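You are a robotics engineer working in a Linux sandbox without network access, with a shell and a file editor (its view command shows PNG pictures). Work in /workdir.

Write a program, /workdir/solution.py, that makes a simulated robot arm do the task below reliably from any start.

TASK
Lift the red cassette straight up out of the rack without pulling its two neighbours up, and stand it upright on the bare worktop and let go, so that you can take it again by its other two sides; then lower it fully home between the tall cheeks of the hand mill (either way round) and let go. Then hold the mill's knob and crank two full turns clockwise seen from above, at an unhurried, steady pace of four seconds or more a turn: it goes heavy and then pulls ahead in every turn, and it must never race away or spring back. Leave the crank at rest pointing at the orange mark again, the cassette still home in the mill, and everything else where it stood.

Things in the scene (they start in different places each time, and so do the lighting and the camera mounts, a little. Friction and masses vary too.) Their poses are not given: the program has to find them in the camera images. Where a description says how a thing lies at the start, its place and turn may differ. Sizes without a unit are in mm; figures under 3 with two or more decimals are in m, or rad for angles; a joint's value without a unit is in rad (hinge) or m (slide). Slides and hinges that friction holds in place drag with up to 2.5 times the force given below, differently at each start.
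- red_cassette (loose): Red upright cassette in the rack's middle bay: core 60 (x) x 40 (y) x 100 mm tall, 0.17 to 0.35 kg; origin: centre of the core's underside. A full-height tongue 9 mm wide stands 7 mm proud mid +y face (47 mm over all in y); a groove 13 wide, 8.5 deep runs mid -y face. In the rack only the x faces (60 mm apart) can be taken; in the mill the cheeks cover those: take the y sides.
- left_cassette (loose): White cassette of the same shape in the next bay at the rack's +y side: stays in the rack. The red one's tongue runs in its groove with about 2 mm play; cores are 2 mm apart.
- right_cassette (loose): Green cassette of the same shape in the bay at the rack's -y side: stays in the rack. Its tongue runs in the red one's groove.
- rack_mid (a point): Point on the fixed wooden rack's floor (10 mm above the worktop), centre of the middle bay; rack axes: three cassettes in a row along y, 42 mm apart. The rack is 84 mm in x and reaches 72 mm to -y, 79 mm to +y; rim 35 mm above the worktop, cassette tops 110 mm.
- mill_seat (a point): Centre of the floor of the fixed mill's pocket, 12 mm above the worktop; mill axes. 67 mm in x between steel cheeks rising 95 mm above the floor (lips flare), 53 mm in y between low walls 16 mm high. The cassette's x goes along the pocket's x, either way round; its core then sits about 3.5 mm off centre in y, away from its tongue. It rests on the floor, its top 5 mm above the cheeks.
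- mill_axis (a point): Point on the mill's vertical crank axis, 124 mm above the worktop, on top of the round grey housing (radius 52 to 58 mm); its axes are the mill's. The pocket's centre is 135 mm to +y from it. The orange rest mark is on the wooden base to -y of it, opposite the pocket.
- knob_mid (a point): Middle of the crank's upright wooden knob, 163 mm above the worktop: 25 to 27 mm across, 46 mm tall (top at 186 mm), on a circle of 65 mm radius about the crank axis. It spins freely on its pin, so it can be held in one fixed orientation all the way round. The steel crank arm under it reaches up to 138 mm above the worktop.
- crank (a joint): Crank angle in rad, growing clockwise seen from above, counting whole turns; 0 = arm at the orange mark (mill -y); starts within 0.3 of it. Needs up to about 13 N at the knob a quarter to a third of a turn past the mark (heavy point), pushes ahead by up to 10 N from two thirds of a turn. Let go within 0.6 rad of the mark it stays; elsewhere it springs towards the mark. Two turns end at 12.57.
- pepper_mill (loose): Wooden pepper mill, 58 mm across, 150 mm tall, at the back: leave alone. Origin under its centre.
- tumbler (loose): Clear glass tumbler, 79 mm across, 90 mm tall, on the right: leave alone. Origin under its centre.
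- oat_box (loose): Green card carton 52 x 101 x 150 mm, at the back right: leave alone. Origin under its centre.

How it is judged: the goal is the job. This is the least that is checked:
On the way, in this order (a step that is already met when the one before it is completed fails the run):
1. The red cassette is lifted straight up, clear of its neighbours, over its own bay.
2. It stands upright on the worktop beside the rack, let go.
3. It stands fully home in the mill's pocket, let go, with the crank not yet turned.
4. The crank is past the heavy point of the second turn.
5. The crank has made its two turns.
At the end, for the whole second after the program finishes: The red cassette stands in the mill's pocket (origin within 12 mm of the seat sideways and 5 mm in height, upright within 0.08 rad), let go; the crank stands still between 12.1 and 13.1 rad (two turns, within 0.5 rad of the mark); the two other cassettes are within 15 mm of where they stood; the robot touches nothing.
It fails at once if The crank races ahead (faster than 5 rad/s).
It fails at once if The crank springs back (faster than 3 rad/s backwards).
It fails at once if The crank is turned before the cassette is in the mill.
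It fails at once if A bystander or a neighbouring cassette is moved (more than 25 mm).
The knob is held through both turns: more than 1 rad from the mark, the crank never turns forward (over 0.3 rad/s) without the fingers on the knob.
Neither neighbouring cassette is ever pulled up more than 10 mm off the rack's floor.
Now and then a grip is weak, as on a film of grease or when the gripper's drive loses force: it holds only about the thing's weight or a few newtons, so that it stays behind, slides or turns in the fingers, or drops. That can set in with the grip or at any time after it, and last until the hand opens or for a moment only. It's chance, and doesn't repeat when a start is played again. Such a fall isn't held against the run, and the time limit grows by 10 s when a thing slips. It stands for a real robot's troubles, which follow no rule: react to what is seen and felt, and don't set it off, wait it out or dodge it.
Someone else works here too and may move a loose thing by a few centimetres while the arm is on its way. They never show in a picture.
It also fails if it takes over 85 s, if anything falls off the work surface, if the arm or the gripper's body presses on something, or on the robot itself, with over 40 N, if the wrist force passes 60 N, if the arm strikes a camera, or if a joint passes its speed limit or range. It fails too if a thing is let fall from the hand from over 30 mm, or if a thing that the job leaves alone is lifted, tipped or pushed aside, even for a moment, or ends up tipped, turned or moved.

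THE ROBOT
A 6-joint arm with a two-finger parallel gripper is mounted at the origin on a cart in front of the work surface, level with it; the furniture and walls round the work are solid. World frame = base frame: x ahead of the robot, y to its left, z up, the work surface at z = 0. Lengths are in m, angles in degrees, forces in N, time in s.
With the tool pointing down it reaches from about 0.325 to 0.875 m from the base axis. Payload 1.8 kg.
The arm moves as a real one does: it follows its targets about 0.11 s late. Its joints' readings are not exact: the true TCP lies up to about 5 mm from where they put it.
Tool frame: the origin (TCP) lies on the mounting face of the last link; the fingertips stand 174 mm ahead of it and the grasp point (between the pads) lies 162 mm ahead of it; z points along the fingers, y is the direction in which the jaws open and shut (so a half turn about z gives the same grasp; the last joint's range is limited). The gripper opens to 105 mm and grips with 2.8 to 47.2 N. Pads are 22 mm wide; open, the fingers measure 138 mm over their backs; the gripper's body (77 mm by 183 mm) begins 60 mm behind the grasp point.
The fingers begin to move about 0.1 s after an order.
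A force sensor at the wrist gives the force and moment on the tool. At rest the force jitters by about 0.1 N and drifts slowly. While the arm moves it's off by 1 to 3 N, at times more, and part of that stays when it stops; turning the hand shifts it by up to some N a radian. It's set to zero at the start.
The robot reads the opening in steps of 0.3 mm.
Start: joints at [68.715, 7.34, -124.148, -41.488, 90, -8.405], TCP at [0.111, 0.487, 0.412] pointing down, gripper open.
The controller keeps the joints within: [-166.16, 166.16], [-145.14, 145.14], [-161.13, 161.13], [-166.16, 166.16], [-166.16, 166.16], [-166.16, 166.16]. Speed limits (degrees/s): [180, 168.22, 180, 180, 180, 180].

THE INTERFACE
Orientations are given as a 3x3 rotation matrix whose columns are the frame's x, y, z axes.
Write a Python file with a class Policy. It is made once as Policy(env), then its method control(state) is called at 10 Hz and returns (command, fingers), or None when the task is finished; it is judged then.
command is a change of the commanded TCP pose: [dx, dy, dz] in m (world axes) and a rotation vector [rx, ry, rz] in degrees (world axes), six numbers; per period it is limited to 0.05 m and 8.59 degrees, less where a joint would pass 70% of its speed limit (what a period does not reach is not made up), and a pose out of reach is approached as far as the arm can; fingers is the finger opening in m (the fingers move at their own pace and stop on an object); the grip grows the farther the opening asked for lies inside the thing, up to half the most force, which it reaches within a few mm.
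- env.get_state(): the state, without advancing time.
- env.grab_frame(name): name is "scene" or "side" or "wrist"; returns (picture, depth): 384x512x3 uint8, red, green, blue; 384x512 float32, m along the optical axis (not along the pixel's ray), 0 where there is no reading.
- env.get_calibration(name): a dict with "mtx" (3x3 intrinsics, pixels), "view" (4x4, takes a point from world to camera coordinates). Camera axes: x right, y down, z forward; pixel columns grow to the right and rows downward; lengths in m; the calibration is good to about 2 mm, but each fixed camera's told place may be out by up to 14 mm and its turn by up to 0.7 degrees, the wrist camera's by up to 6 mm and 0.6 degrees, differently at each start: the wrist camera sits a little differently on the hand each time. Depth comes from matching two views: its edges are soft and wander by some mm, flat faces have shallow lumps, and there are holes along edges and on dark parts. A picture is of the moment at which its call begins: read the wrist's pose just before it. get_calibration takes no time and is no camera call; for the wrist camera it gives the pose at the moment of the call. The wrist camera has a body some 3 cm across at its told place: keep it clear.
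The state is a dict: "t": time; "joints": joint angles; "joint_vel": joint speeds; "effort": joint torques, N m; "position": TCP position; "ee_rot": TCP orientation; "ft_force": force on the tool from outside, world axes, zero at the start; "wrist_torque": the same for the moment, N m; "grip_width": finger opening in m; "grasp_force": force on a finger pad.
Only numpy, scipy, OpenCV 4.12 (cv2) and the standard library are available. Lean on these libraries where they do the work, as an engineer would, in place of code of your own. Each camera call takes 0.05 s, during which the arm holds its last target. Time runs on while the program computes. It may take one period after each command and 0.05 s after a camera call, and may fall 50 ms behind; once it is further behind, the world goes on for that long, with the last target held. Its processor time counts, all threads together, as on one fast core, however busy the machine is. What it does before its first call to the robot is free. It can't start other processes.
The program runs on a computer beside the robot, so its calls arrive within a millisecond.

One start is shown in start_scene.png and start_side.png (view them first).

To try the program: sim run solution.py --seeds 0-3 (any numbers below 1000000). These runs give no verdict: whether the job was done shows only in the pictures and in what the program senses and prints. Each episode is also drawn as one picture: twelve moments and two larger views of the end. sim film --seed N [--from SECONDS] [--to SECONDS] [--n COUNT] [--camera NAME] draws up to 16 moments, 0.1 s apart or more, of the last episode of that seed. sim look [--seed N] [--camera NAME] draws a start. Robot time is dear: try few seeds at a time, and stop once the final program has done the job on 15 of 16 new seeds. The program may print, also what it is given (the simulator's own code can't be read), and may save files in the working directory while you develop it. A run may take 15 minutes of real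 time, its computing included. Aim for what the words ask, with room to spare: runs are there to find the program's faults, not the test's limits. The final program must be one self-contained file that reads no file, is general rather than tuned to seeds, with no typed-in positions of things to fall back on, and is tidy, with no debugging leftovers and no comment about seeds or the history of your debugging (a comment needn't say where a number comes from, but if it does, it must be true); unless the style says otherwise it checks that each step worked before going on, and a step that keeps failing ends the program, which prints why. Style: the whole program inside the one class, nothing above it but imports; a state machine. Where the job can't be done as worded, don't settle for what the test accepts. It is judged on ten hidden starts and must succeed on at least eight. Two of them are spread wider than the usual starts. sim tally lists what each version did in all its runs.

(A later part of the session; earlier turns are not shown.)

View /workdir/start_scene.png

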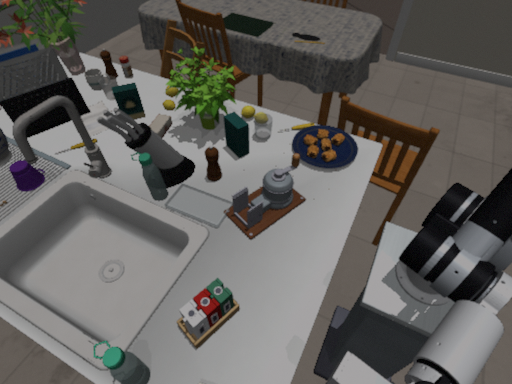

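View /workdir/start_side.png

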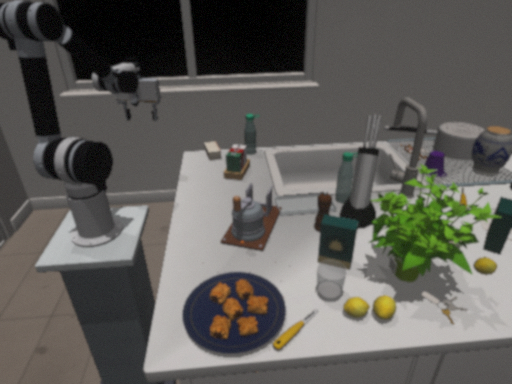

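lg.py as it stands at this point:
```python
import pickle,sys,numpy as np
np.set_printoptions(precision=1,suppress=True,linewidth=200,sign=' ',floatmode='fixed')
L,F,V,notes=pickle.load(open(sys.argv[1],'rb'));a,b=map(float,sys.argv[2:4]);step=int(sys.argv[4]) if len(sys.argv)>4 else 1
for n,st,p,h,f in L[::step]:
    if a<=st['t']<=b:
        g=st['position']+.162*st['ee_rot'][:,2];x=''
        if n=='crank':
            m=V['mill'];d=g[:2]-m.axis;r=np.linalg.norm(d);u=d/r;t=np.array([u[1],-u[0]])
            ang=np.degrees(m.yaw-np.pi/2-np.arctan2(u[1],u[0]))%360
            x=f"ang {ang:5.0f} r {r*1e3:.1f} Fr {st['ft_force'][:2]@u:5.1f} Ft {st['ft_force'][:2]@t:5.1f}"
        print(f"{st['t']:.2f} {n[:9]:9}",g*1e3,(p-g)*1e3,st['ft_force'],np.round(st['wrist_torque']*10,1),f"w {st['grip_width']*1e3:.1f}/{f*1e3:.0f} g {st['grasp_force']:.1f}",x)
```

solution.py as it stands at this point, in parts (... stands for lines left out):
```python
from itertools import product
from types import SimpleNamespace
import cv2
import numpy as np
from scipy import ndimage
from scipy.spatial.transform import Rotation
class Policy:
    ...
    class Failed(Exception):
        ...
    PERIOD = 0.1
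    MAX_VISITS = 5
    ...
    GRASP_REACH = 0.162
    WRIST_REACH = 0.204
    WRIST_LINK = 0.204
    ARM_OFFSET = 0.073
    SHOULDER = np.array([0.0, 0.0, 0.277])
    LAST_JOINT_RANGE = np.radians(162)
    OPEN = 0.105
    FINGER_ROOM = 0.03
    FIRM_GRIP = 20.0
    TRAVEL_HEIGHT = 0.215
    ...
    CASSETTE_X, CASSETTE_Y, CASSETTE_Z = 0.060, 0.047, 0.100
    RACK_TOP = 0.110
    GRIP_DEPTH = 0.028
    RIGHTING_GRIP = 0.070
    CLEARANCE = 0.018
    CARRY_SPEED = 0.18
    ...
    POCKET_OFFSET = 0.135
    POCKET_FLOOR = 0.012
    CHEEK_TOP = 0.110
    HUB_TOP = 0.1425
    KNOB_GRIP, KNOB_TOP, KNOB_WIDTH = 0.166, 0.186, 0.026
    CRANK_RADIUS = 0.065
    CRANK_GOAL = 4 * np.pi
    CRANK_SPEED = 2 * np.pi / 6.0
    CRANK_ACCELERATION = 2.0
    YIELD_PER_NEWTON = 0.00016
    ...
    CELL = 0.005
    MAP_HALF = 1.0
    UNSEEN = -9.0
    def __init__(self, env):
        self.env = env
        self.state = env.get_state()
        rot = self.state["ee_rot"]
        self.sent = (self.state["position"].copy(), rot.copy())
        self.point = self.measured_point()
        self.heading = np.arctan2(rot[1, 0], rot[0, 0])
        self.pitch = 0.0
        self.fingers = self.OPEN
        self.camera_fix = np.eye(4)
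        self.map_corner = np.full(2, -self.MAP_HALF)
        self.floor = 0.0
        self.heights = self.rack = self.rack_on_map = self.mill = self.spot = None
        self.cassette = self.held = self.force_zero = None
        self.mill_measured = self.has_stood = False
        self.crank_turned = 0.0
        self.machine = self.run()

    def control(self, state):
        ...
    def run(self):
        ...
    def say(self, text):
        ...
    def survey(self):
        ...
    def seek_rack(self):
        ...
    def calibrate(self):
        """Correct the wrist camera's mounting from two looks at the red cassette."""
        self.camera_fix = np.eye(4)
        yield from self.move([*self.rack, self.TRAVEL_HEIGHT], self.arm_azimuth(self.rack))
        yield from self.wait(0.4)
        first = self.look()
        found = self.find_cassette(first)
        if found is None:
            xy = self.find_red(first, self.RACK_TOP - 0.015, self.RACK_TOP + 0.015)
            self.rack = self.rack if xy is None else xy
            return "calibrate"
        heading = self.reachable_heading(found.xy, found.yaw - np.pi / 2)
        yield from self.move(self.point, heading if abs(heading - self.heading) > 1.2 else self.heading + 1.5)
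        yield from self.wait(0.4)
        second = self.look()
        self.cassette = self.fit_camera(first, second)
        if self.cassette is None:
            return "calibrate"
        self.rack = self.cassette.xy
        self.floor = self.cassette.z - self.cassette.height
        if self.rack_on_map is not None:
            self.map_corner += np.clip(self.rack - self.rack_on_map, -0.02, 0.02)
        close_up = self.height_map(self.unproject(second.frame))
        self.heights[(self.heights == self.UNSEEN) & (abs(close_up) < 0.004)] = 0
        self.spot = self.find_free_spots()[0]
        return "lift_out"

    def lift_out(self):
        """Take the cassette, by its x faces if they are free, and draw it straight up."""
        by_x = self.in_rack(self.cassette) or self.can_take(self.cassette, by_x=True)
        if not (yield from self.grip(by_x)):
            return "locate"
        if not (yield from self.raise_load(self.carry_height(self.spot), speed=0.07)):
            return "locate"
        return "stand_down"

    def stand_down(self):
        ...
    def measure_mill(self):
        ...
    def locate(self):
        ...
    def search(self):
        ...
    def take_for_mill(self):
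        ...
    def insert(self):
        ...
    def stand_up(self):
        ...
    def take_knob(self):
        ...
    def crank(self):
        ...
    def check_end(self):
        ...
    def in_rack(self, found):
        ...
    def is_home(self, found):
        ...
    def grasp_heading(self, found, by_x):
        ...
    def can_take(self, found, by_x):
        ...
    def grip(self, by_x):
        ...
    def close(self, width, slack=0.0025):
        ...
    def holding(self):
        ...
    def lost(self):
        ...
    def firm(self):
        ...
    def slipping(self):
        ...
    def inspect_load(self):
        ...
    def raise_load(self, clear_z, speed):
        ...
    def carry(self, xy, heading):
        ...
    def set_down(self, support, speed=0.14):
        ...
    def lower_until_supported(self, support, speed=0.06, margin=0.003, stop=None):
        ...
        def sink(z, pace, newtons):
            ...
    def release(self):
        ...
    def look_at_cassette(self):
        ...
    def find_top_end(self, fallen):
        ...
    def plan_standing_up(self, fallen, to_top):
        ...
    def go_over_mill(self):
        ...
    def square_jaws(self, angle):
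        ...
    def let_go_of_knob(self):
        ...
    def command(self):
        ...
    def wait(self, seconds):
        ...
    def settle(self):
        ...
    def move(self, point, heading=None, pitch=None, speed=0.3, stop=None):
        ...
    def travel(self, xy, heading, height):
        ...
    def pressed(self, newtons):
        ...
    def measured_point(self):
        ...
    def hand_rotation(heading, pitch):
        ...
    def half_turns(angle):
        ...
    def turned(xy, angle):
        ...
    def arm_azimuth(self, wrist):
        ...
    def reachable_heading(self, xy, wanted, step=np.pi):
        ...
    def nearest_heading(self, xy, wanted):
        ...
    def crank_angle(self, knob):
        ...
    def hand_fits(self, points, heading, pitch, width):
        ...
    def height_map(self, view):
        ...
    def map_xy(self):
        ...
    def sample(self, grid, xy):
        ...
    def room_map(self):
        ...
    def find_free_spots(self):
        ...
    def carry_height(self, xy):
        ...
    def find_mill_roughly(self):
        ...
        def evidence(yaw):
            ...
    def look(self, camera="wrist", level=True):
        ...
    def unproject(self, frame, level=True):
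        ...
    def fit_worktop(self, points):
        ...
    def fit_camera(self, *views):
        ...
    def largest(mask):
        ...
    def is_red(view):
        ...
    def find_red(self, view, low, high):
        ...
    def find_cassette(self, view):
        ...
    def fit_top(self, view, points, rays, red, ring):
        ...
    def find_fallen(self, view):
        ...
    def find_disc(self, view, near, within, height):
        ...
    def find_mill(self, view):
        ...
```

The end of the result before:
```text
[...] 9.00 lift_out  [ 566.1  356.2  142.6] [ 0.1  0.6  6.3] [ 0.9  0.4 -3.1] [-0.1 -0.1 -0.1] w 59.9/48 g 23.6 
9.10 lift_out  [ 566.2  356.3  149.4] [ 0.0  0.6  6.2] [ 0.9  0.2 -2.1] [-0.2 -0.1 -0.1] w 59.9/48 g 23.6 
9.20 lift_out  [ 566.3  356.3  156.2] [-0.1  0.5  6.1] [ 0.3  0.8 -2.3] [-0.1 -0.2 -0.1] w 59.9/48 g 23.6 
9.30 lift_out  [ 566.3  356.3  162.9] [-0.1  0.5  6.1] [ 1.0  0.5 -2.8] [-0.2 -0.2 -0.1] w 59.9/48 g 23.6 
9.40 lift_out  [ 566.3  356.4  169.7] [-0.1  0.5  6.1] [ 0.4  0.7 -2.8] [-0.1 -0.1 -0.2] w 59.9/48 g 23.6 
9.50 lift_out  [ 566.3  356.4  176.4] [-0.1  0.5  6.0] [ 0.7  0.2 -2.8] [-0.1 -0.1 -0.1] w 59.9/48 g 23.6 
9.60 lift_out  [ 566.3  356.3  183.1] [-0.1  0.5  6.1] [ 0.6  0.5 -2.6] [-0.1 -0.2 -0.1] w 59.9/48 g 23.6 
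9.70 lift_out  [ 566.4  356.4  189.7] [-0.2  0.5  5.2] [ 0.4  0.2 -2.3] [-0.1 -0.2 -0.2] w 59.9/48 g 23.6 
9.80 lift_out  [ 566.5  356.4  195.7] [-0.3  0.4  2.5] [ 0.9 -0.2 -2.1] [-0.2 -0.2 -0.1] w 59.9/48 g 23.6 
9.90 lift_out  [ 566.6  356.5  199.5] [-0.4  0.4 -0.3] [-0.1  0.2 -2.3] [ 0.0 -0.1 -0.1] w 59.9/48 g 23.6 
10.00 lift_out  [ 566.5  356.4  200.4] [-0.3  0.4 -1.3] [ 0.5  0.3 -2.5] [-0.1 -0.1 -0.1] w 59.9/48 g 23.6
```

```bash
cd /workdir; python3 lg.py data/run_4627524114.pk 7.9 10.4 | cut -c1-125; sim film --seed 5 --from 8.0 --to 10.2 --n 12 --camera wrist
```

```text
7.90 lift_out  [ 558.8  318.6   81.9] [ 0.2  0.2  0.5] [ 0.4 -0.8 -0.4] [-1.3 -0.9 -0.4] w 59.9/48 g 23.6 
8.00 lift_out  [ 558.8  318.7   81.9] [ 0.2  0.1  3.9] [ 0.3 -0.9 -0.4] [-1.4 -1.0 -0.3] w 59.9/48 g 23.6 
8.10 lift_out  [ 558.6  318.6   83.3] [ 0.5  0.2  8.4] [ 0.2 -0.4 -3.0] [-0.4 -0.1 -0.2] w 59.9/48 g 23.6 
8.20 lift_out  [ 558.0  318.3   88.7] [ 1.1  0.5  9.8] [ 0.0 -0.5 -3.1] [-0.7 -0.0 -0.2] w 59.9/48 g 23.6 
8.30 lift_out  [ 557.9  318.3   97.1] [ 1.1  0.5  8.1] [ 0.5 -0.1 -2.1] [-0.7 -0.2 -0.3] w 59.9/48 g 23.6 
8.40 lift_out  [ 557.4  318.1  104.7] [ 1.6  0.7  7.3] [ 0.3 -0.4 -3.0] [-0.6 -0.2 -0.2] w 59.9/48 g 23.6 
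8.50 lift_out  [ 556.5  317.7  110.8] [ 2.5  1.1  7.9] [ 1.2  0.3 -4.5] [-0.2 -2.5 -0.3] w 59.9/48 g 23.6 
8.60 lift_out  [ 556.7  317.8  117.4] [ 2.4  1.0  8.1] [ 0.3  0.3 -2.2] [-0.7 -0.0 -0.2] w 59.9/48 g 23.6 
8.70 lift_out  [ 557.7  318.3  125.0] [ 1.3  0.6  7.3] [ 1.2 -1.0 -2.7] [-0.6 -0.3 -0.2] w 59.9/48 g 23.6 
8.80 lift_out  [ 558.2  318.5  132.3] [ 0.8  0.3  6.8] [ 0.7  0.0 -2.4] [-0.6 -0.1 -0.3] w 59.9/48 g 23.6 
8.90 lift_out  [ 558.5  318.6  139.3] [ 0.5  0.2  6.5] [ 0.5 -0.5 -2.3] [-0.6 -0.1 -0.2] w 59.9/48 g 23.6 
9.00 lift_out  [ 558.7  318.7  146.3] [ 0.4  0.2  6.3] [-0.0 -0.8 -2.4] [-0.6 -0.1 -0.4] w 59.9/48 g 23.6 
9.10 lift_out  [ 558.7  318.7  153.1] [ 0.3  0.1  6.3] [-0.7 -0.7 -2.3] [-0.5 -0.1 -0.1] w 59.9/48 g 23.6 
9.20 lift_out  [ 558.8  318.7  159.9] [ 0.2  0.1  6.2] [ 0.2 -0.8 -2.5] [-0.7 -0.2 -0.2] w 59.9/48 g 23.6 
9.30 lift_out  [ 558.8  318.7  166.7] [ 0.2  0.1  6.2] [ 0.1 -0.7 -2.4] [-0.6 -0.1 -0.3] w 59.9/48 g 23.6 
9.40 lift_out  [ 558.9  318.8  173.5] [ 0.2  0.1  6.2] [ 0.4 -0.2 -3.0] [-0.6 -0.1 -0.2] w 59.9/48 g 23.6 
9.50 lift_out  [ 558.9  318.7  180.3] [ 0.2  0.1  6.2] [ 0.2 -1.0 -2.6] [-0.6 -0.1 -0.3] w 59.9/48 g 23.6 
9.60 lift_out  [ 558.9  318.8  187.1] [ 0.1  0.1  6.1] [ 0.3 -1.0 -1.9] [-0.7 -0.1 -0.1] w 59.9/48 g 23.6 
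9.70 lift_out  [ 558.9  318.8  193.8] [ 0.1  0.0  5.3] [ 0.5 -0.3 -2.0] [-0.6 -0.1 -0.2] w 59.9/48 g 23.6 
9.80 lift_out  [ 559.0  318.8  199.9] [-0.0 -0.0  2.6] [ 0.4 -1.1 -2.3] [-0.6 -0.2 -0.2] w 59.9/48 g 23.6 
9.90 lift_out  [ 559.1  318.9  203.7] [-0.1 -0.0 -0.3] [ 0.1 -0.2 -2.1] [-0.6 -0.1 -0.2] w 59.9/48 g 23.6 
10.00 lift_out  [ 559.0  318.9  204.6] [ 0.1 -0.1 -1.2] [ 0.2 -0.6 -2.3] [-0.6 -0.1 -0.2] w 59.9/48 g 23.6 
10.15 lift_out  [ 558.6  318.8  204.2] [ 0.5  0.0  1.7] [ 0.5 -0.5 -2.3] [-0.7 -0.2 -0.3] w 59.9/48 g 23.6 
10.25 lift_out  [ 558.5  318.7  205.4] [ 0.6  0.1  3.2] [ 0.2 -0.9 -3.0] [-0.8 -0.1 -0.3] w 59.9/48 g 23.6 
10.35 lift_out  [ 558.9  318.9  208.7] [ 0.1 -0.1 -0.1] [-0.0 -0.3 -2.1] [-0.6 -0.1 -0.3] w 59.9/48 g 23.6 
picture: /workdir/pics/part_3_5.png
```

View /workdir/pics/part_3_5.png

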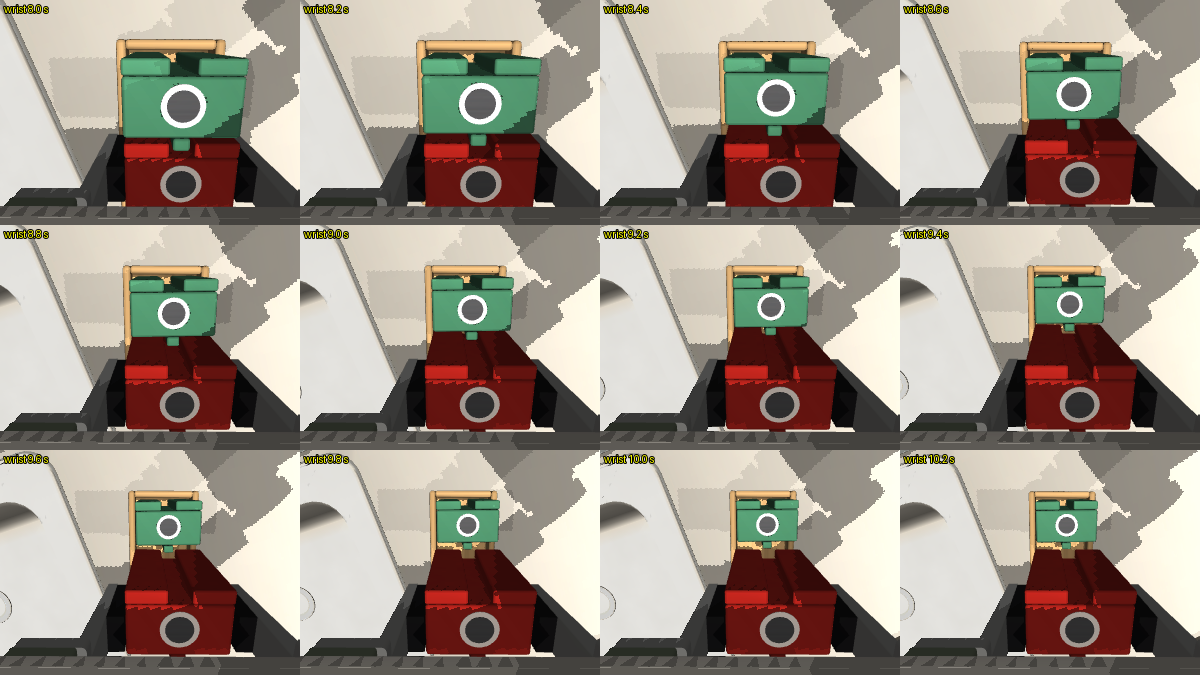

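```bash
cd /workdir; python3 - <<'E'
exec(open('ed.py').read())
rep("self.carry_height(self.spot), speed=0.07","self.carry_height(self.spot), speed=0.05")
rep('''    def lift_out(self):''','''    def lift_out(self):''')
rep('''        self.camera_fix = np.eye(4)
        self.map_corner''','''        self.camera_fix = np.eye(4)
        self.map_corner''')
save()
E
sed -n '520,$p' solution.py; awk 'length>120' solution.py; sim run solution.py --seeds 100-103
```

```text
            yield from self.settle()
            view = self.look()
            xy = self.find_red(view, 0.02, 0.24)
            if xy is None or np.linalg.norm(xy - self.point[:2]) < 0.05:
                break
            heading = self.nearest_heading(xy, heading)
        return view

    def find_top_end(self, fallen):
        """The heading in which a lying cassette's top points: that end bears the ring."""
        heading = self.nearest_heading(fallen.xy, fallen.yaw)
        if not 0.35 < np.linalg.norm(fallen.xy + self.turned([0.11, 0], heading)) < 0.82:
            heading = self.reachable_heading(fallen.xy, heading - np.copysign(np.pi, heading))
        yield from self.travel(fallen.xy + self.turned([0.11, 0], heading), heading, self.TRAVEL_HEIGHT)
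        yield from self.settle()
        view = self.look()
        along = np.r_[self.turned([1, 0], heading), fallen.slope * np.cos(heading - fallen.yaw)]
        along /= np.linalg.norm(along)
        end = np.r_[fallen.xy, fallen.middle] + along * self.CASSETTE_Z / 2
        with np.errstate(divide="ignore", invalid="ignore"):
            on_end = view.eye + view.rays * ((end - view.eye) @ along / (view.rays @ along))[..., None]
            patch = np.linalg.norm(on_end - end, axis=2) < 0.014
        return heading if self.is_red(view)[patch].mean() < 0.8 else heading + np.pi

    def plan_standing_up(self, fallen, to_top):
        """Clear hand poses that take a lying cassette and put it down again.

        The hand leans towards the cassette's top end to take it and the other way to stand
        it up. Failing that, it takes it from straight above and lays it where there is room.
        """
        towards_top = self.turned([self.RIGHTING_GRIP - self.CASSETTE_Z / 2, 0], to_top)
        rise = fallen.slope * np.cos(to_top - fallen.yaw)
        point = np.r_[fallen.xy + towards_top, fallen.z + rise * np.linalg.norm(towards_top)]
        spots = self.find_free_spots()[::9]
        standing = np.c_[spots, np.full(len(spots), self.floor + self.RIGHTING_GRIP)]
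        lying = np.c_[spots, np.full(len(spots), self.floor + 0.027)]
        for tilt, side in product(np.radians([45, 30, 60, 0]), (1, -1)):
            heading = self.reachable_heading(point, to_top + (side < 0) * np.pi, step=2 * np.pi)
            if heading is None:
                continue
            above = point - 0.08 * self.hand_rotation(heading, side * tilt)[:, 2]
            if not self.hand_fits(np.array([point, above]), heading, side * tilt, fallen.width).all():
                continue
            if tilt:
                end_pitch, below = side * (tilt - np.pi / 2 + np.arctan(rise)), self.RIGHTING_GRIP
                needs = [(standing, end_pitch)]
            else:
                end_pitch, below = side * np.arctan(rise), 0.03
                needs = [(lying, side * np.pi / 4), (standing, -side * np.pi / 4)]
            options = []
            for end_heading in np.radians(np.arange(-150, 210, 15)):
                fits = np.all([self.hand_fits(at, end_heading, pitch, fallen.width) for at, pitch in needs], axis=0)
                if fits.any():
                    spot = spots[fits.argmax()]
                    options.append((np.linalg.norm(spot - self.spot) + 0.05 * abs(end_heading - heading), end_heading, spot))
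            if options:
                _, end_heading, spot = min(options, key=lambda option: option[0])
                return SimpleNamespace(point=point, above=above, heading=heading, pitch=side * tilt, spot=spot,
                                       end_heading=end_heading, end_pitch=end_pitch, below=below)
        raise self.Failed("the cassette has toppled where the hand has no room to take it")

    def go_over_mill(self):
        xy = self.mill.axis + self.turned([-0.045, 0.04], self.mill.yaw)
        self.fingers = self.OPEN
        yield from self.travel(xy, self.reachable_heading(xy, self.mill.yaw), 0.28)
        yield from self.wait(0.4)

    def square_jaws(self, angle):
        """Turn the jaws after the knob's direction of travel; False while they lag too far."""
        lag = (angle - np.pi / 2 + self.heading - self.mill.yaw) % np.pi
        spare = self.LAST_JOINT_RANGE - (self.arm_azimuth(self.mill.axis) - self.heading)
        if not 0.7 < lag < 1.75 or spare < 0.28:
            return True
        self.heading -= min(lag - 0.7, 0.14)
        return lag < 1.0

    def let_go_of_knob(self):
        self.fingers = self.KNOB_WIDTH + self.FINGER_ROOM
        yield from self.wait(0.4)
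        yield from self.move([*self.point[:2], self.mill.floor + self.KNOB_TOP + 0.04], speed=0.2)

    # ------------------------------------------------------------------ motion

    def command(self):
        """The step from the pose last sent to the pose now wanted."""
        rot = self.hand_rotation(self.heading, self.pitch)
        tcp = self.point - self.GRASP_REACH * rot[:, 2]
        turn = Rotation.from_matrix(rot @ self.sent[1].T).as_rotvec(degrees=True)
        step = np.r_[tcp - self.sent[0], turn]
        self.sent = (tcp, rot)
        return step, self.fingers

    def wait(self, seconds):
        for _ in range(round(seconds / self.PERIOD)):
            yield self.command()

    def settle(self):
        """Let the free hand come to rest, and make up any way that the controller left out."""
        for seconds, allowed in ((0.3, 0.003), (0.6, 0.002)):
            yield from self.wait(seconds)
            turn = Rotation.from_matrix(self.state["ee_rot"] @ self.sent[1].T).magnitude()
            if np.linalg.norm((self.measured_point() - self.point) * [1, 1, 0.6]) < allowed and turn < 0.015:
                return
        self.sent = (self.state["position"].copy(), self.state["ee_rot"].copy())
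        yield from self.wait(0.5)

    def move(self, point, heading=None, pitch=None, speed=0.3, stop=None):
        """Move in a straight line, eased in and out; False if the test `stop` ended it early."""
        start = np.r_[self.point, self.heading, self.pitch]
        way = np.r_[point, self.heading if heading is None else heading, self.pitch if pitch is None else pitch] - start
        cruise = max(np.linalg.norm(way[:3]) / speed, np.hypot(way[3] / 1.35, way[4] / 0.8))
        easing = min(cruise + self.PERIOD, 0.5, 0.1 + 3 * speed)
        flat, ease = (max(1, int(np.ceil(t / self.PERIOD))) for t in (cruise, easing))
        pace = np.convolve(np.ones(flat), np.hanning(ease + 2)[1:-1])
        for share in np.cumsum(pace) / np.cumsum(pace)[-1]:
            pose = start + share * way
            self.point, self.heading, self.pitch = pose[:3], pose[3], pose[4]
            yield self.command()
            if stop is not None and stop():
                return False
        return True

    def travel(self, xy, heading, height):
        """Move the empty hand to xy, never lower than the travel height."""
        if self.point[2] < self.floor + self.TRAVEL_HEIGHT - 0.005:
            yield from self.move([*self.point[:2], self.floor + self.TRAVEL_HEIGHT])
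        yield from self.move([*xy, self.floor + height], heading)

    def pressed(self, newtons):
        """A test for being pushed up by so much more than now."""
        zero = self.state["ft_force"][2]
        return lambda: self.state["ft_force"][2] - zero > newtons

    def measured_point(self):
        return self.state["position"] + self.GRASP_REACH * self.state["ee_rot"][:, 2]

    # ------------------------------------------------------------------ geometry

    @staticmethod
    def hand_rotation(heading, pitch):
        return Rotation.from_euler("ZYX", [heading, pitch, np.pi]).as_matrix()

    @staticmethod
    def half_turns(angle):
        """An angle modulo half a turn, between -pi/2 and pi/2."""
        return (angle + np.pi / 2) % np.pi - np.pi / 2

    @staticmethod
    def turned(xy, angle):
        c, s = np.cos(angle), np.sin(angle)
        return np.asarray(xy) @ np.array([[c, s], [-s, c]])

    def arm_azimuth(self, wrist):
        x, y = wrist[..., 0], wrist[..., 1]
        return np.arctan2(y, x) - np.arcsin(self.ARM_OFFSET / np.hypot(x, y))

    def reachable_heading(self, xy, wanted, step=np.pi):
        """`wanted`, or the same a step away if the last joint cannot get there."""
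        options = wanted + step * np.array([0, -1, 1, -2, 2])
        return next((h for h in options if abs(self.arm_azimuth(xy) - h) < self.LAST_JOINT_RANGE), None)

    def nearest_heading(self, xy, wanted):
        return self.reachable_heading(xy, self.heading + self.half_turns(wanted - self.heading))

    def crank_angle(self, knob):
        """The crank's angle for a knob at xy, in the turn it was last known to be in."""
        x, y = self.turned(knob - self.mill.axis, -self.mill.yaw)
        return self.crank_turned + (np.arctan2(-x, -y) - self.crank_turned + np.pi) % (2 * np.pi) - np.pi

    def hand_fits(self, points, heading, pitch, width):
        """For each grasp point, whether hand and wrist are clear there and the joints in range."""
        rot = self.hand_rotation(heading, pitch)
        wrist = points - self.WRIST_REACH * rot[:, 2]
        azimuth = self.arm_azimuth(wrist)
        across = np.c_[-np.sin(azimuth), np.cos(azimuth), np.zeros(len(points))]
        link = np.cross(rot[:, 2], across)
        square = np.linalg.norm(link, axis=1)
        link /= square[:, None]
        forearm_end = wrist - self.WRIST_LINK * link
        last_joint = np.arctan2(-link @ rot[:, 1], link @ rot[:, 0])
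        fits = ((square > 0.55) & (abs(last_joint) < self.LAST_JOINT_RANGE)
                & (abs(azimuth - heading) < self.LAST_JOINT_RANGE) & (abs(last_joint - azimuth + heading) < 2)
                & (forearm_end[:, 2] > 0.13) & (np.linalg.norm(forearm_end[:, :2], axis=1) > 0.19)
                & (np.linalg.norm(forearm_end - self.SHOULDER, axis=1) < 0.69))
        finger = (width + self.FINGER_ROOM) / 2
        shape = np.array([*product((-0.011, 0.011), (-finger - 0.01, -finger, finger, finger + 0.01), (0.012, -0.02)),
                          *product((-0.039, 0, 0.039), np.linspace(-0.092, 0.092, 9), np.linspace(-0.06, -0.16, 5)),
                          *product((0.06, 0.092), (-0.032, 0.002), (-0.125, -0.16)),
                          *product((-0.045, 0, 0.045), (-0.045, 0, 0.045), (-0.18, -0.21, -0.25))]) @ rot.T
        parts = np.concatenate([points[:, None] + shape,
                                np.linspace(wrist, forearm_end, 9, axis=1) - [0, 0, 0.055]], axis=1)
        below = np.maximum(self.sample(cv2.dilate(self.heights, np.ones((3, 3))), parts[..., :2]), 0)
        return fits & (parts[..., 2] - self.floor > below + 0.003).all(axis=1)

    # ------------------------------------------------------------------ height map

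    def height_map(self, view):
        """Greatest height seen in each cell of a grid over the worktop."""
        size = round(2 * self.MAP_HALF / self.CELL)
        seen = (abs(view.points[..., :2]) < 0.95 * self.MAP_HALF).all(axis=2) & (view.height < 0.3)
        seen &= np.hypot(view.points[..., 0], view.points[..., 1]) > 0.25
        cells = np.round((view.points[seen][:, :2] - self.map_corner) / self.CELL).astype(int)
        heights = np.full((size, size), self.UNSEEN, np.float32)
        np.maximum.at(heights, tuple(cells.T), view.height[seen])
        return np.where(heights == self.UNSEEN, cv2.dilate(heights, np.ones((3, 3))), heights)

    def map_xy(self):
        return np.moveaxis(np.indices(self.heights.shape), 0, -1) * self.CELL + self.map_corner

    def sample(self, grid, xy):
        cells = np.clip(np.round((xy - self.map_corner) / self.CELL).astype(int), 0, len(grid) - 1)
        return grid[cells[..., 0], cells[..., 1]]

    def room_map(self):
        """Each cell's distance from the nearest place that is not bare worktop."""
        return ndimage.distance_transform_edt(ndimage.binary_closing(abs(self.heights) < 0.006)) * self.CELL

    def find_free_spots(self):
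        """Places on bare worktop, best first: room for the hand, far from edges, on the way."""
        xy, room = self.map_xy(), self.room_map()
        beyond_edge = cv2.morphologyEx((self.heights < -0.03).astype(np.uint8), cv2.MORPH_OPEN, np.ones((21, 21)))
        to_edge = ndimage.distance_transform_edt(beyond_edge == 0) * self.CELL
        free = (room > 0.06) & (abs(np.linalg.norm(xy, axis=2) - 0.59) < 0.2)
        if not free.any():
            raise self.Failed("there is no bare worktop to stand the cassette on")
        xy = xy[free]
        cost = (np.linalg.norm(xy - self.rack, axis=1) + 0.7 * np.linalg.norm(xy - self.mill.pocket, axis=1)
                + 10 * np.maximum(0.085 - room[free], 0) + 2 * np.maximum(0.18 - to_edge[free], 0))
        return xy[cost.argsort()]

    def carry_height(self, xy):
        """The z at which a cassette's underside clears everything on the way to xy."""
        tallest = self.sample(ndimage.maximum_filter(self.heights, 15), np.linspace(self.point[:2], xy, 30)).max()
        return self.floor + max(tallest, self.RACK_TOP) + self.CLEARANCE

    def find_mill_roughly(self):
        """Find the housing as a lone disc in the height map, then the cheeks beside it."""
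        xy = self.map_xy()
        radius = np.hypot(*np.mgrid[-18:19, -18:19]) * self.CELL
        disc, moat = radius < 0.045, (radius > 0.07) & (radius < 0.09)
        score = (cv2.filter2D((abs(self.heights - 0.122) < 0.025).astype(np.float32), -1, disc / disc.sum())
                 - cv2.filter2D((self.heights > 0.08).astype(np.float32), -1, moat / moat.sum()))
        score[abs(np.linalg.norm(xy, axis=2) - 0.6) > 0.25] = 0
        if self.rack is not None:
            score[np.linalg.norm(xy - self.rack, axis=2) < 0.13] = 0
        if score.max() < 0.4:
            return None
        axis = xy[self.largest(score > 0.9 * score.max())].mean(axis=0)
        walls = xy[(abs(self.heights - 0.085) < 0.035) & (np.linalg.norm(xy - axis, axis=2) < 0.19)] - axis

        def evidence(yaw):
            x, y = self.turned(walls, -yaw).T
            cheeks = (abs(y - self.POCKET_OFFSET) < 0.035) & (abs(abs(x) - 0.038) < 0.012)
            between = (abs(y - self.POCKET_OFFSET) < 0.035) & (abs(x) < 0.015)
            return np.sqrt((cheeks & (x > 0)).sum() * (cheeks & (x < 0)).sum()) - between.sum()

        yaws = np.radians(np.arange(-180, 180, 2))
        votes = ndimage.gaussian_filter1d([evidence(yaw) for yaw in yaws], 1, mode="wrap")
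        if votes.max() < 5:
            return None
        yaw = yaws[votes.argmax()]
        return SimpleNamespace(axis=axis, yaw=yaw, pocket=axis + self.turned([0, self.POCKET_OFFSET], yaw))

    # ------------------------------------------------------------------ vision

    def look(self, camera="wrist", level=True):
        state = self.env.get_state()
        calibration = self.env.get_calibration(camera)
        picture, depth = self.env.grab_frame(camera)
        tool = np.eye(4)
        tool[:3, :3], tool[:3, 3] = state["ee_rot"], state["position"]
        frame = SimpleNamespace(camera=camera, picture=picture, depth=depth, mtx=calibration["mtx"],
                                pose=np.linalg.inv(calibration["view"]), tool=tool)
        return self.unproject(frame, level)

    def unproject(self, frame, level=True):
        """World points of a frame, their heights above the worktop and their colours."""
        pose = frame.pose
        if frame.camera == "wrist":
            pose = frame.tool @ self.camera_fix @ np.linalg.inv(frame.tool) @ pose
        rows, columns = np.indices(frame.depth.shape, dtype=np.float32)
        pixels = np.dstack([columns, rows, np.ones_like(rows)])
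        rays = cv2.transform(pixels, pose[:3, :3] @ np.linalg.inv(frame.mtx))
        depth = cv2.medianBlur(frame.depth, 3)
        points = rays * np.where(depth > 0, depth, np.nan)[..., None] + pose[:3, 3].astype(np.float32)
        plane = self.fit_worktop(points) if level else np.array([0.0, 0.0, self.floor])
        height = points[..., 2] - points[..., :2] @ plane[:2].astype(np.float32) - np.float32(plane[2])
        hsv = cv2.cvtColor(cv2.blur(frame.picture, (3, 3)), cv2.COLOR_RGB2HSV)
        return SimpleNamespace(frame=frame, eye=pose[:3, 3], rays=rays, points=points,
                               plane=plane, height=height, hsv=hsv)

    def fit_worktop(self, points):
        """The plane z = a x + b y + c of the worktop, as (a, b, c)."""
        points = points[::4, ::4].reshape(-1, 3).astype(float)
        points = points[(abs(points[:, 2]) < 0.03) & (abs(np.hypot(*points[:, :2].T) - 0.6) < 0.3)]
        if len(points) < 200:
            return np.array([0.0, 0.0, self.floor])
        counts, edges = np.histogram(points[:, 2], np.arange(-0.03, 0.031, 0.003))
        plane = np.array([0.0, 0.0, edges[counts.argmax()] + 0.0015])
        design = np.c_[points[:, :2], np.ones(len(points))]
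        for band in (0.005, 0.004, 0.003, 0.002, 0.002):
            near = abs(design @ plane - points[:, 2]) < band
            plane = np.linalg.lstsq(design[near], points[near, 2], rcond=None)[0]
        return plane

    def fit_camera(self, *views):
        """Tilt and shift the camera on the hand so that two views agree; returns the cassette."""
        turns = views[0].frame.tool[:2, :2] - views[1].frame.tool[:2, :2]
        lean = np.linalg.solve(turns, views[0].plane[:2] - views[1].plane[:2])
        self.camera_fix[:3, :3] = Rotation.from_rotvec([lean[1], -lean[0], 0]).as_matrix()
        first, second = (self.find_cassette(self.unproject(view.frame)) for view in views)
        if first is None or second is None:
            return None
        shift = np.linalg.solve(turns, second.xy - first.xy)
        self.camera_fix[:2, 3] = shift
        second.xy += views[1].frame.tool[:2, :2] @ shift
        return second if np.linalg.norm(shift) < 0.012 else None

    @staticmethod
    def largest(mask):
        labels, count = ndimage.label(mask)
        return labels == 1 + np.bincount(labels.ravel())[1:].argmax() if count else mask

    @staticmethod
    def is_red(view):
        hue, saturation, value = cv2.split(view.hsv)
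        return ((hue <= 5) | (hue >= 172)) & (saturation > 80) & (value > 15)

    def find_red(self, view, low, high):
        """Rough xy of the largest red patch within reach between two heights, or None."""
        within = np.hypot(view.points[..., 0], view.points[..., 1]) < 0.9
        patch = self.largest(self.is_red(view) & within & (view.height > low) & (view.height < high))
        if patch.sum() < (400 if view.frame.camera == "wrist" else 25):
            return None
        return np.median(view.points[patch][:, :2], axis=0).astype(float)

    def find_cassette(self, view):
        """Pose of the standing red cassette from the ring and outline of its top, or None."""
        red = self.largest(self.is_red(view) & ~(view.height < 0.03))
        if red.sum() < 400:
            return None
        left, upper, columns, rows = cv2.boundingRect(red.astype(np.uint8))
        crop = np.s_[upper:upper + rows, left:left + columns]
        red, points, rays = red[crop].astype(np.uint8), view.points[crop].astype(float), view.rays[crop]
        # Gaps in the convex hull, not only closed holes: the hand can hide the ring's near side.
        hull = cv2.fillConvexPoly(red.copy(), cv2.convexHull(cv2.findNonZero(red)), 1)
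        labels, _ = ndimage.label(ndimage.binary_opening(hull > red, iterations=2))
        sizes = np.bincount(labels[np.isfinite(points[..., 2])], minlength=2)[1:]
        for label in 1 + np.argsort(-sizes)[:(sizes > 150).sum()]:
            found = self.fit_top(view, points, rays, red > 0, labels == label)
            if found is not None:
                return found
        return None

    def fit_top(self, view, points, rays, red, ring):
        """The cassette's pose if the patch `ring` is the ring on its top, else None."""
        z = points[..., 2]
        design = np.dstack([points[..., :2], np.ones_like(z)])
        face = ring & (abs(z - np.nanmedian(z[ring])) < 0.008)
        for _ in range(3):
            if face.sum() < 100:
                return None
            plane = np.linalg.lstsq(design[face], z[face], rcond=None)[0]
            level = abs(z - design @ plane) < 0.003
            outline = self.largest(ndimage.binary_opening((red | ring) & level))
            face = level & (ring | ndimage.binary_erosion(outline, iterations=4))
        normal = np.r_[-plane[:2], 1]
        flat = 1e3 * (view.eye[:2] + rays[..., :2] * ((plane[2] - normal @ view.eye) / (rays @ normal))[..., None])
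        disc = flat[ring].astype(np.float32)
        centre, radius = cv2.minEnclosingCircle(disc)
        fullness = cv2.contourArea(cv2.convexHull(disc)) / (np.pi * radius ** 2)
        tilt = np.arctan(np.linalg.norm(plane[:2] - view.plane[:2]))
        if not 9.5 < radius < 13 or fullness < 0.6 or tilt > 0.7 or (outline & red).sum() < 1.5 * ring.sum():
            return None
        _, size, angle = cv2.minAreaRect(flat[outline].astype(np.float32))
        xy = np.array(centre) / 1e3
        top = plane @ [*xy, 1]
        return SimpleNamespace(xy=xy, z=top, height=top - view.plane @ [*xy, 1], tilt=tilt,
                               yaw=self.half_turns(np.radians(angle + (90 if size[0] < size[1] else 0))),
                               axis=normal / np.linalg.norm(normal),
                               hand=(view.frame.tool @ [0, 0, self.GRASP_REACH, 1])[:3])

    def find_fallen(self, view):
        """Pose of the red cassette lying on one of its sides, or None."""
        red = ndimage.binary_fill_holes(self.largest(self.is_red(view) & ~(view.height < 0.015)))
        points = view.points[ndimage.binary_erosion(red) & (view.height > 0.025)].astype(float)
        if len(points) < 400:
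            return None
        _, size, angle = cv2.minAreaRect((1e3 * points[:, :2]).astype(np.float32))
        yaw = np.radians(angle + (90 if size[0] < size[1] else 0))
        local = self.turned(points[:, :2], -yaw)
        low, high = np.percentile(local, [1, 99], axis=0)
        length, width = high - low
        if not 0.08 < length < 0.125:
            return None
        along = local[:, 0] - (low[0] + high[0]) / 2
        stations = np.array([-0.025, 0.025])
        slices = [points[abs(along - station) < 0.006, 2] for station in stations]
        if min(map(len, slices)) < 20:
            return None
        slope, top = np.polyfit(stations, [np.percentile(part, 90) for part in slices], 1)
        narrow = width < 0.052
        middle = top - (self.CASSETTE_X if narrow else self.CASSETTE_Y) / 2
        return SimpleNamespace(xy=self.turned((low + high) / 2, yaw), yaw=yaw, slope=slope, middle=middle,
                               z=max(middle, self.floor + 0.027), width=self.CASSETTE_Y if narrow else self.CASSETTE_X)

    def find_disc(self, view, near, within, height):
        """Centre of a small round top at the given height, or None."""
        close = np.linalg.norm(view.points[..., :2] - near, axis=2) < within
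        level = ndimage.binary_closing(close & (abs(view.height - height) < 0.0025))
        patch = ndimage.binary_fill_holes(self.largest(ndimage.binary_opening(level, iterations=2)))
        if patch.sum() < 100:
            return None
        rays = view.rays[patch].astype(float)
        z = np.nanmedian(view.points[patch][:, 2])
        return view.eye[:2] + (z - view.eye[2]) * (rays[:, :2] / rays[:, 2:]).mean(axis=0)

    def find_mill(self, view):
        """Crank axis, pocket and knob from a wrist view of the whole mill, or None."""
        axis = self.find_disc(view, self.mill.axis, 0.05, self.HUB_TOP)
        knob = None if axis is None else self.find_disc(view, axis, 0.09, self.KNOB_TOP)
        if knob is None:
            return None
        rims = view.points[(abs(view.height - self.CHEEK_TOP) < 0.004) & ~self.is_red(view)][:, :2] - axis
        yaw = self.mill.yaw
        for _ in range(2):
            x, y = self.turned(rims, -yaw).T
            middles = []
            for side in (-1, 1):
                rim = (abs(y - self.POCKET_OFFSET) < 0.05) & (abs(side * x - 0.04) < 0.025)
                if rim.sum() < 40:
                    return None
                middles.append([np.median(x[rim]), np.percentile(y[rim], [3, 97]).mean()])
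            across, along = np.mean(middles, axis=0)
            yaw -= np.arctan2(across, along)
        pocket = axis + self.turned([0, (along + self.POCKET_OFFSET) / 2], yaw)
        return SimpleNamespace(axis=axis, yaw=yaw, pocket=pocket, knob=knob, floor=view.plane @ [*pocket, 1])
                    options.append((np.linalg.norm(spot - self.spot) + 0.05 * abs(end_heading - heading), end_heading, spot))
seed 100: ran (52.3 s)
  peaks (forces smoothed over 0.04 s; joint_speed as a share of its limit): {'wrist_N': 35.42, 'joint_speed': 0.47}
  printed:
      0.0 s  survey
      0.1 s  calibrate
      4.4 s  lift_out
     10.5 s  stand_down
     16.6 s  measure_mill
     18.3 s  locate
     19.9 s  take_for_mill
     25.1 s  insert
     31.9 s  locate
     32.2 s  take_knob
     35.6 s  crank
     49.6 s  check_end
     51.0 s  the crank rests at 12.58 rad
     51.0 s  done
seed 101: ran (53.1 s)
  peaks (forces smoothed over 0.04 s; joint_speed as a share of its limit): {'wrist_N': 38.86, 'joint_speed': 0.55}
  printed:
      0.0 s  survey
      0.1 s  calibrate
      4.9 s  lift_out
     11.1 s  stand_down
     17.3 s  measure_mill
     19.4 s  locate
     21.1 s  take_for_mill
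     26.2 s  insert
     33.0 s  locate
     33.4 s  take_knob
     36.8 s  crank
     50.5 s  check_end
     51.8 s  the crank rests at 12.57 rad
     51.8 s  done
seed 102: ran (52.9 s)
  peaks (forces smoothed over 0.04 s; joint_speed as a share of its limit): {'wrist_N': 38.19, 'joint_speed': 0.64}
  printed:
      0.0 s  survey
      0.1 s  calibrate
      4.6 s  lift_out
     10.8 s  stand_down
     17.0 s  measure_mill
     18.8 s  locate
     20.6 s  take_for_mill
     25.9 s  insert
     32.8 s  locate
     33.1 s  take_knob
     36.5 s  crank
     50.2 s  check_end
     51.5 s  the crank rests at 12.58 rad
     51.5 s  done
seed 103: ran (52.6 s)
  peaks (forces smoothed over 0.04 s; joint_speed as a share of its limit): {'wrist_N': 38.68, 'joint_speed': 0.51}
  printed:
      0.0 s  survey
      0.1 s  calibrate
      4.9 s  lift_out
     11.0 s  stand_down
     16.9 s  measure_mill
     19.1 s  locate
     20.8 s  take_for_mill
     25.9 s  insert
     32.4 s  locate
     32.8 s  take_knob
     36.1 s  crank
     50.0 s  check_end
     51.2 s  the crank rests at 12.54 rad
     51.2 s  done
seed 100 drawn, picture: /workdir/pics/film_31_100.png
seed 101 drawn, picture: /workdir/pics/film_31_101.png
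seed 102 drawn, picture: /workdir/pics/film_31_102.png
seed 103 drawn, picture: /workdir/pics/film_31_103.png
4 run
```

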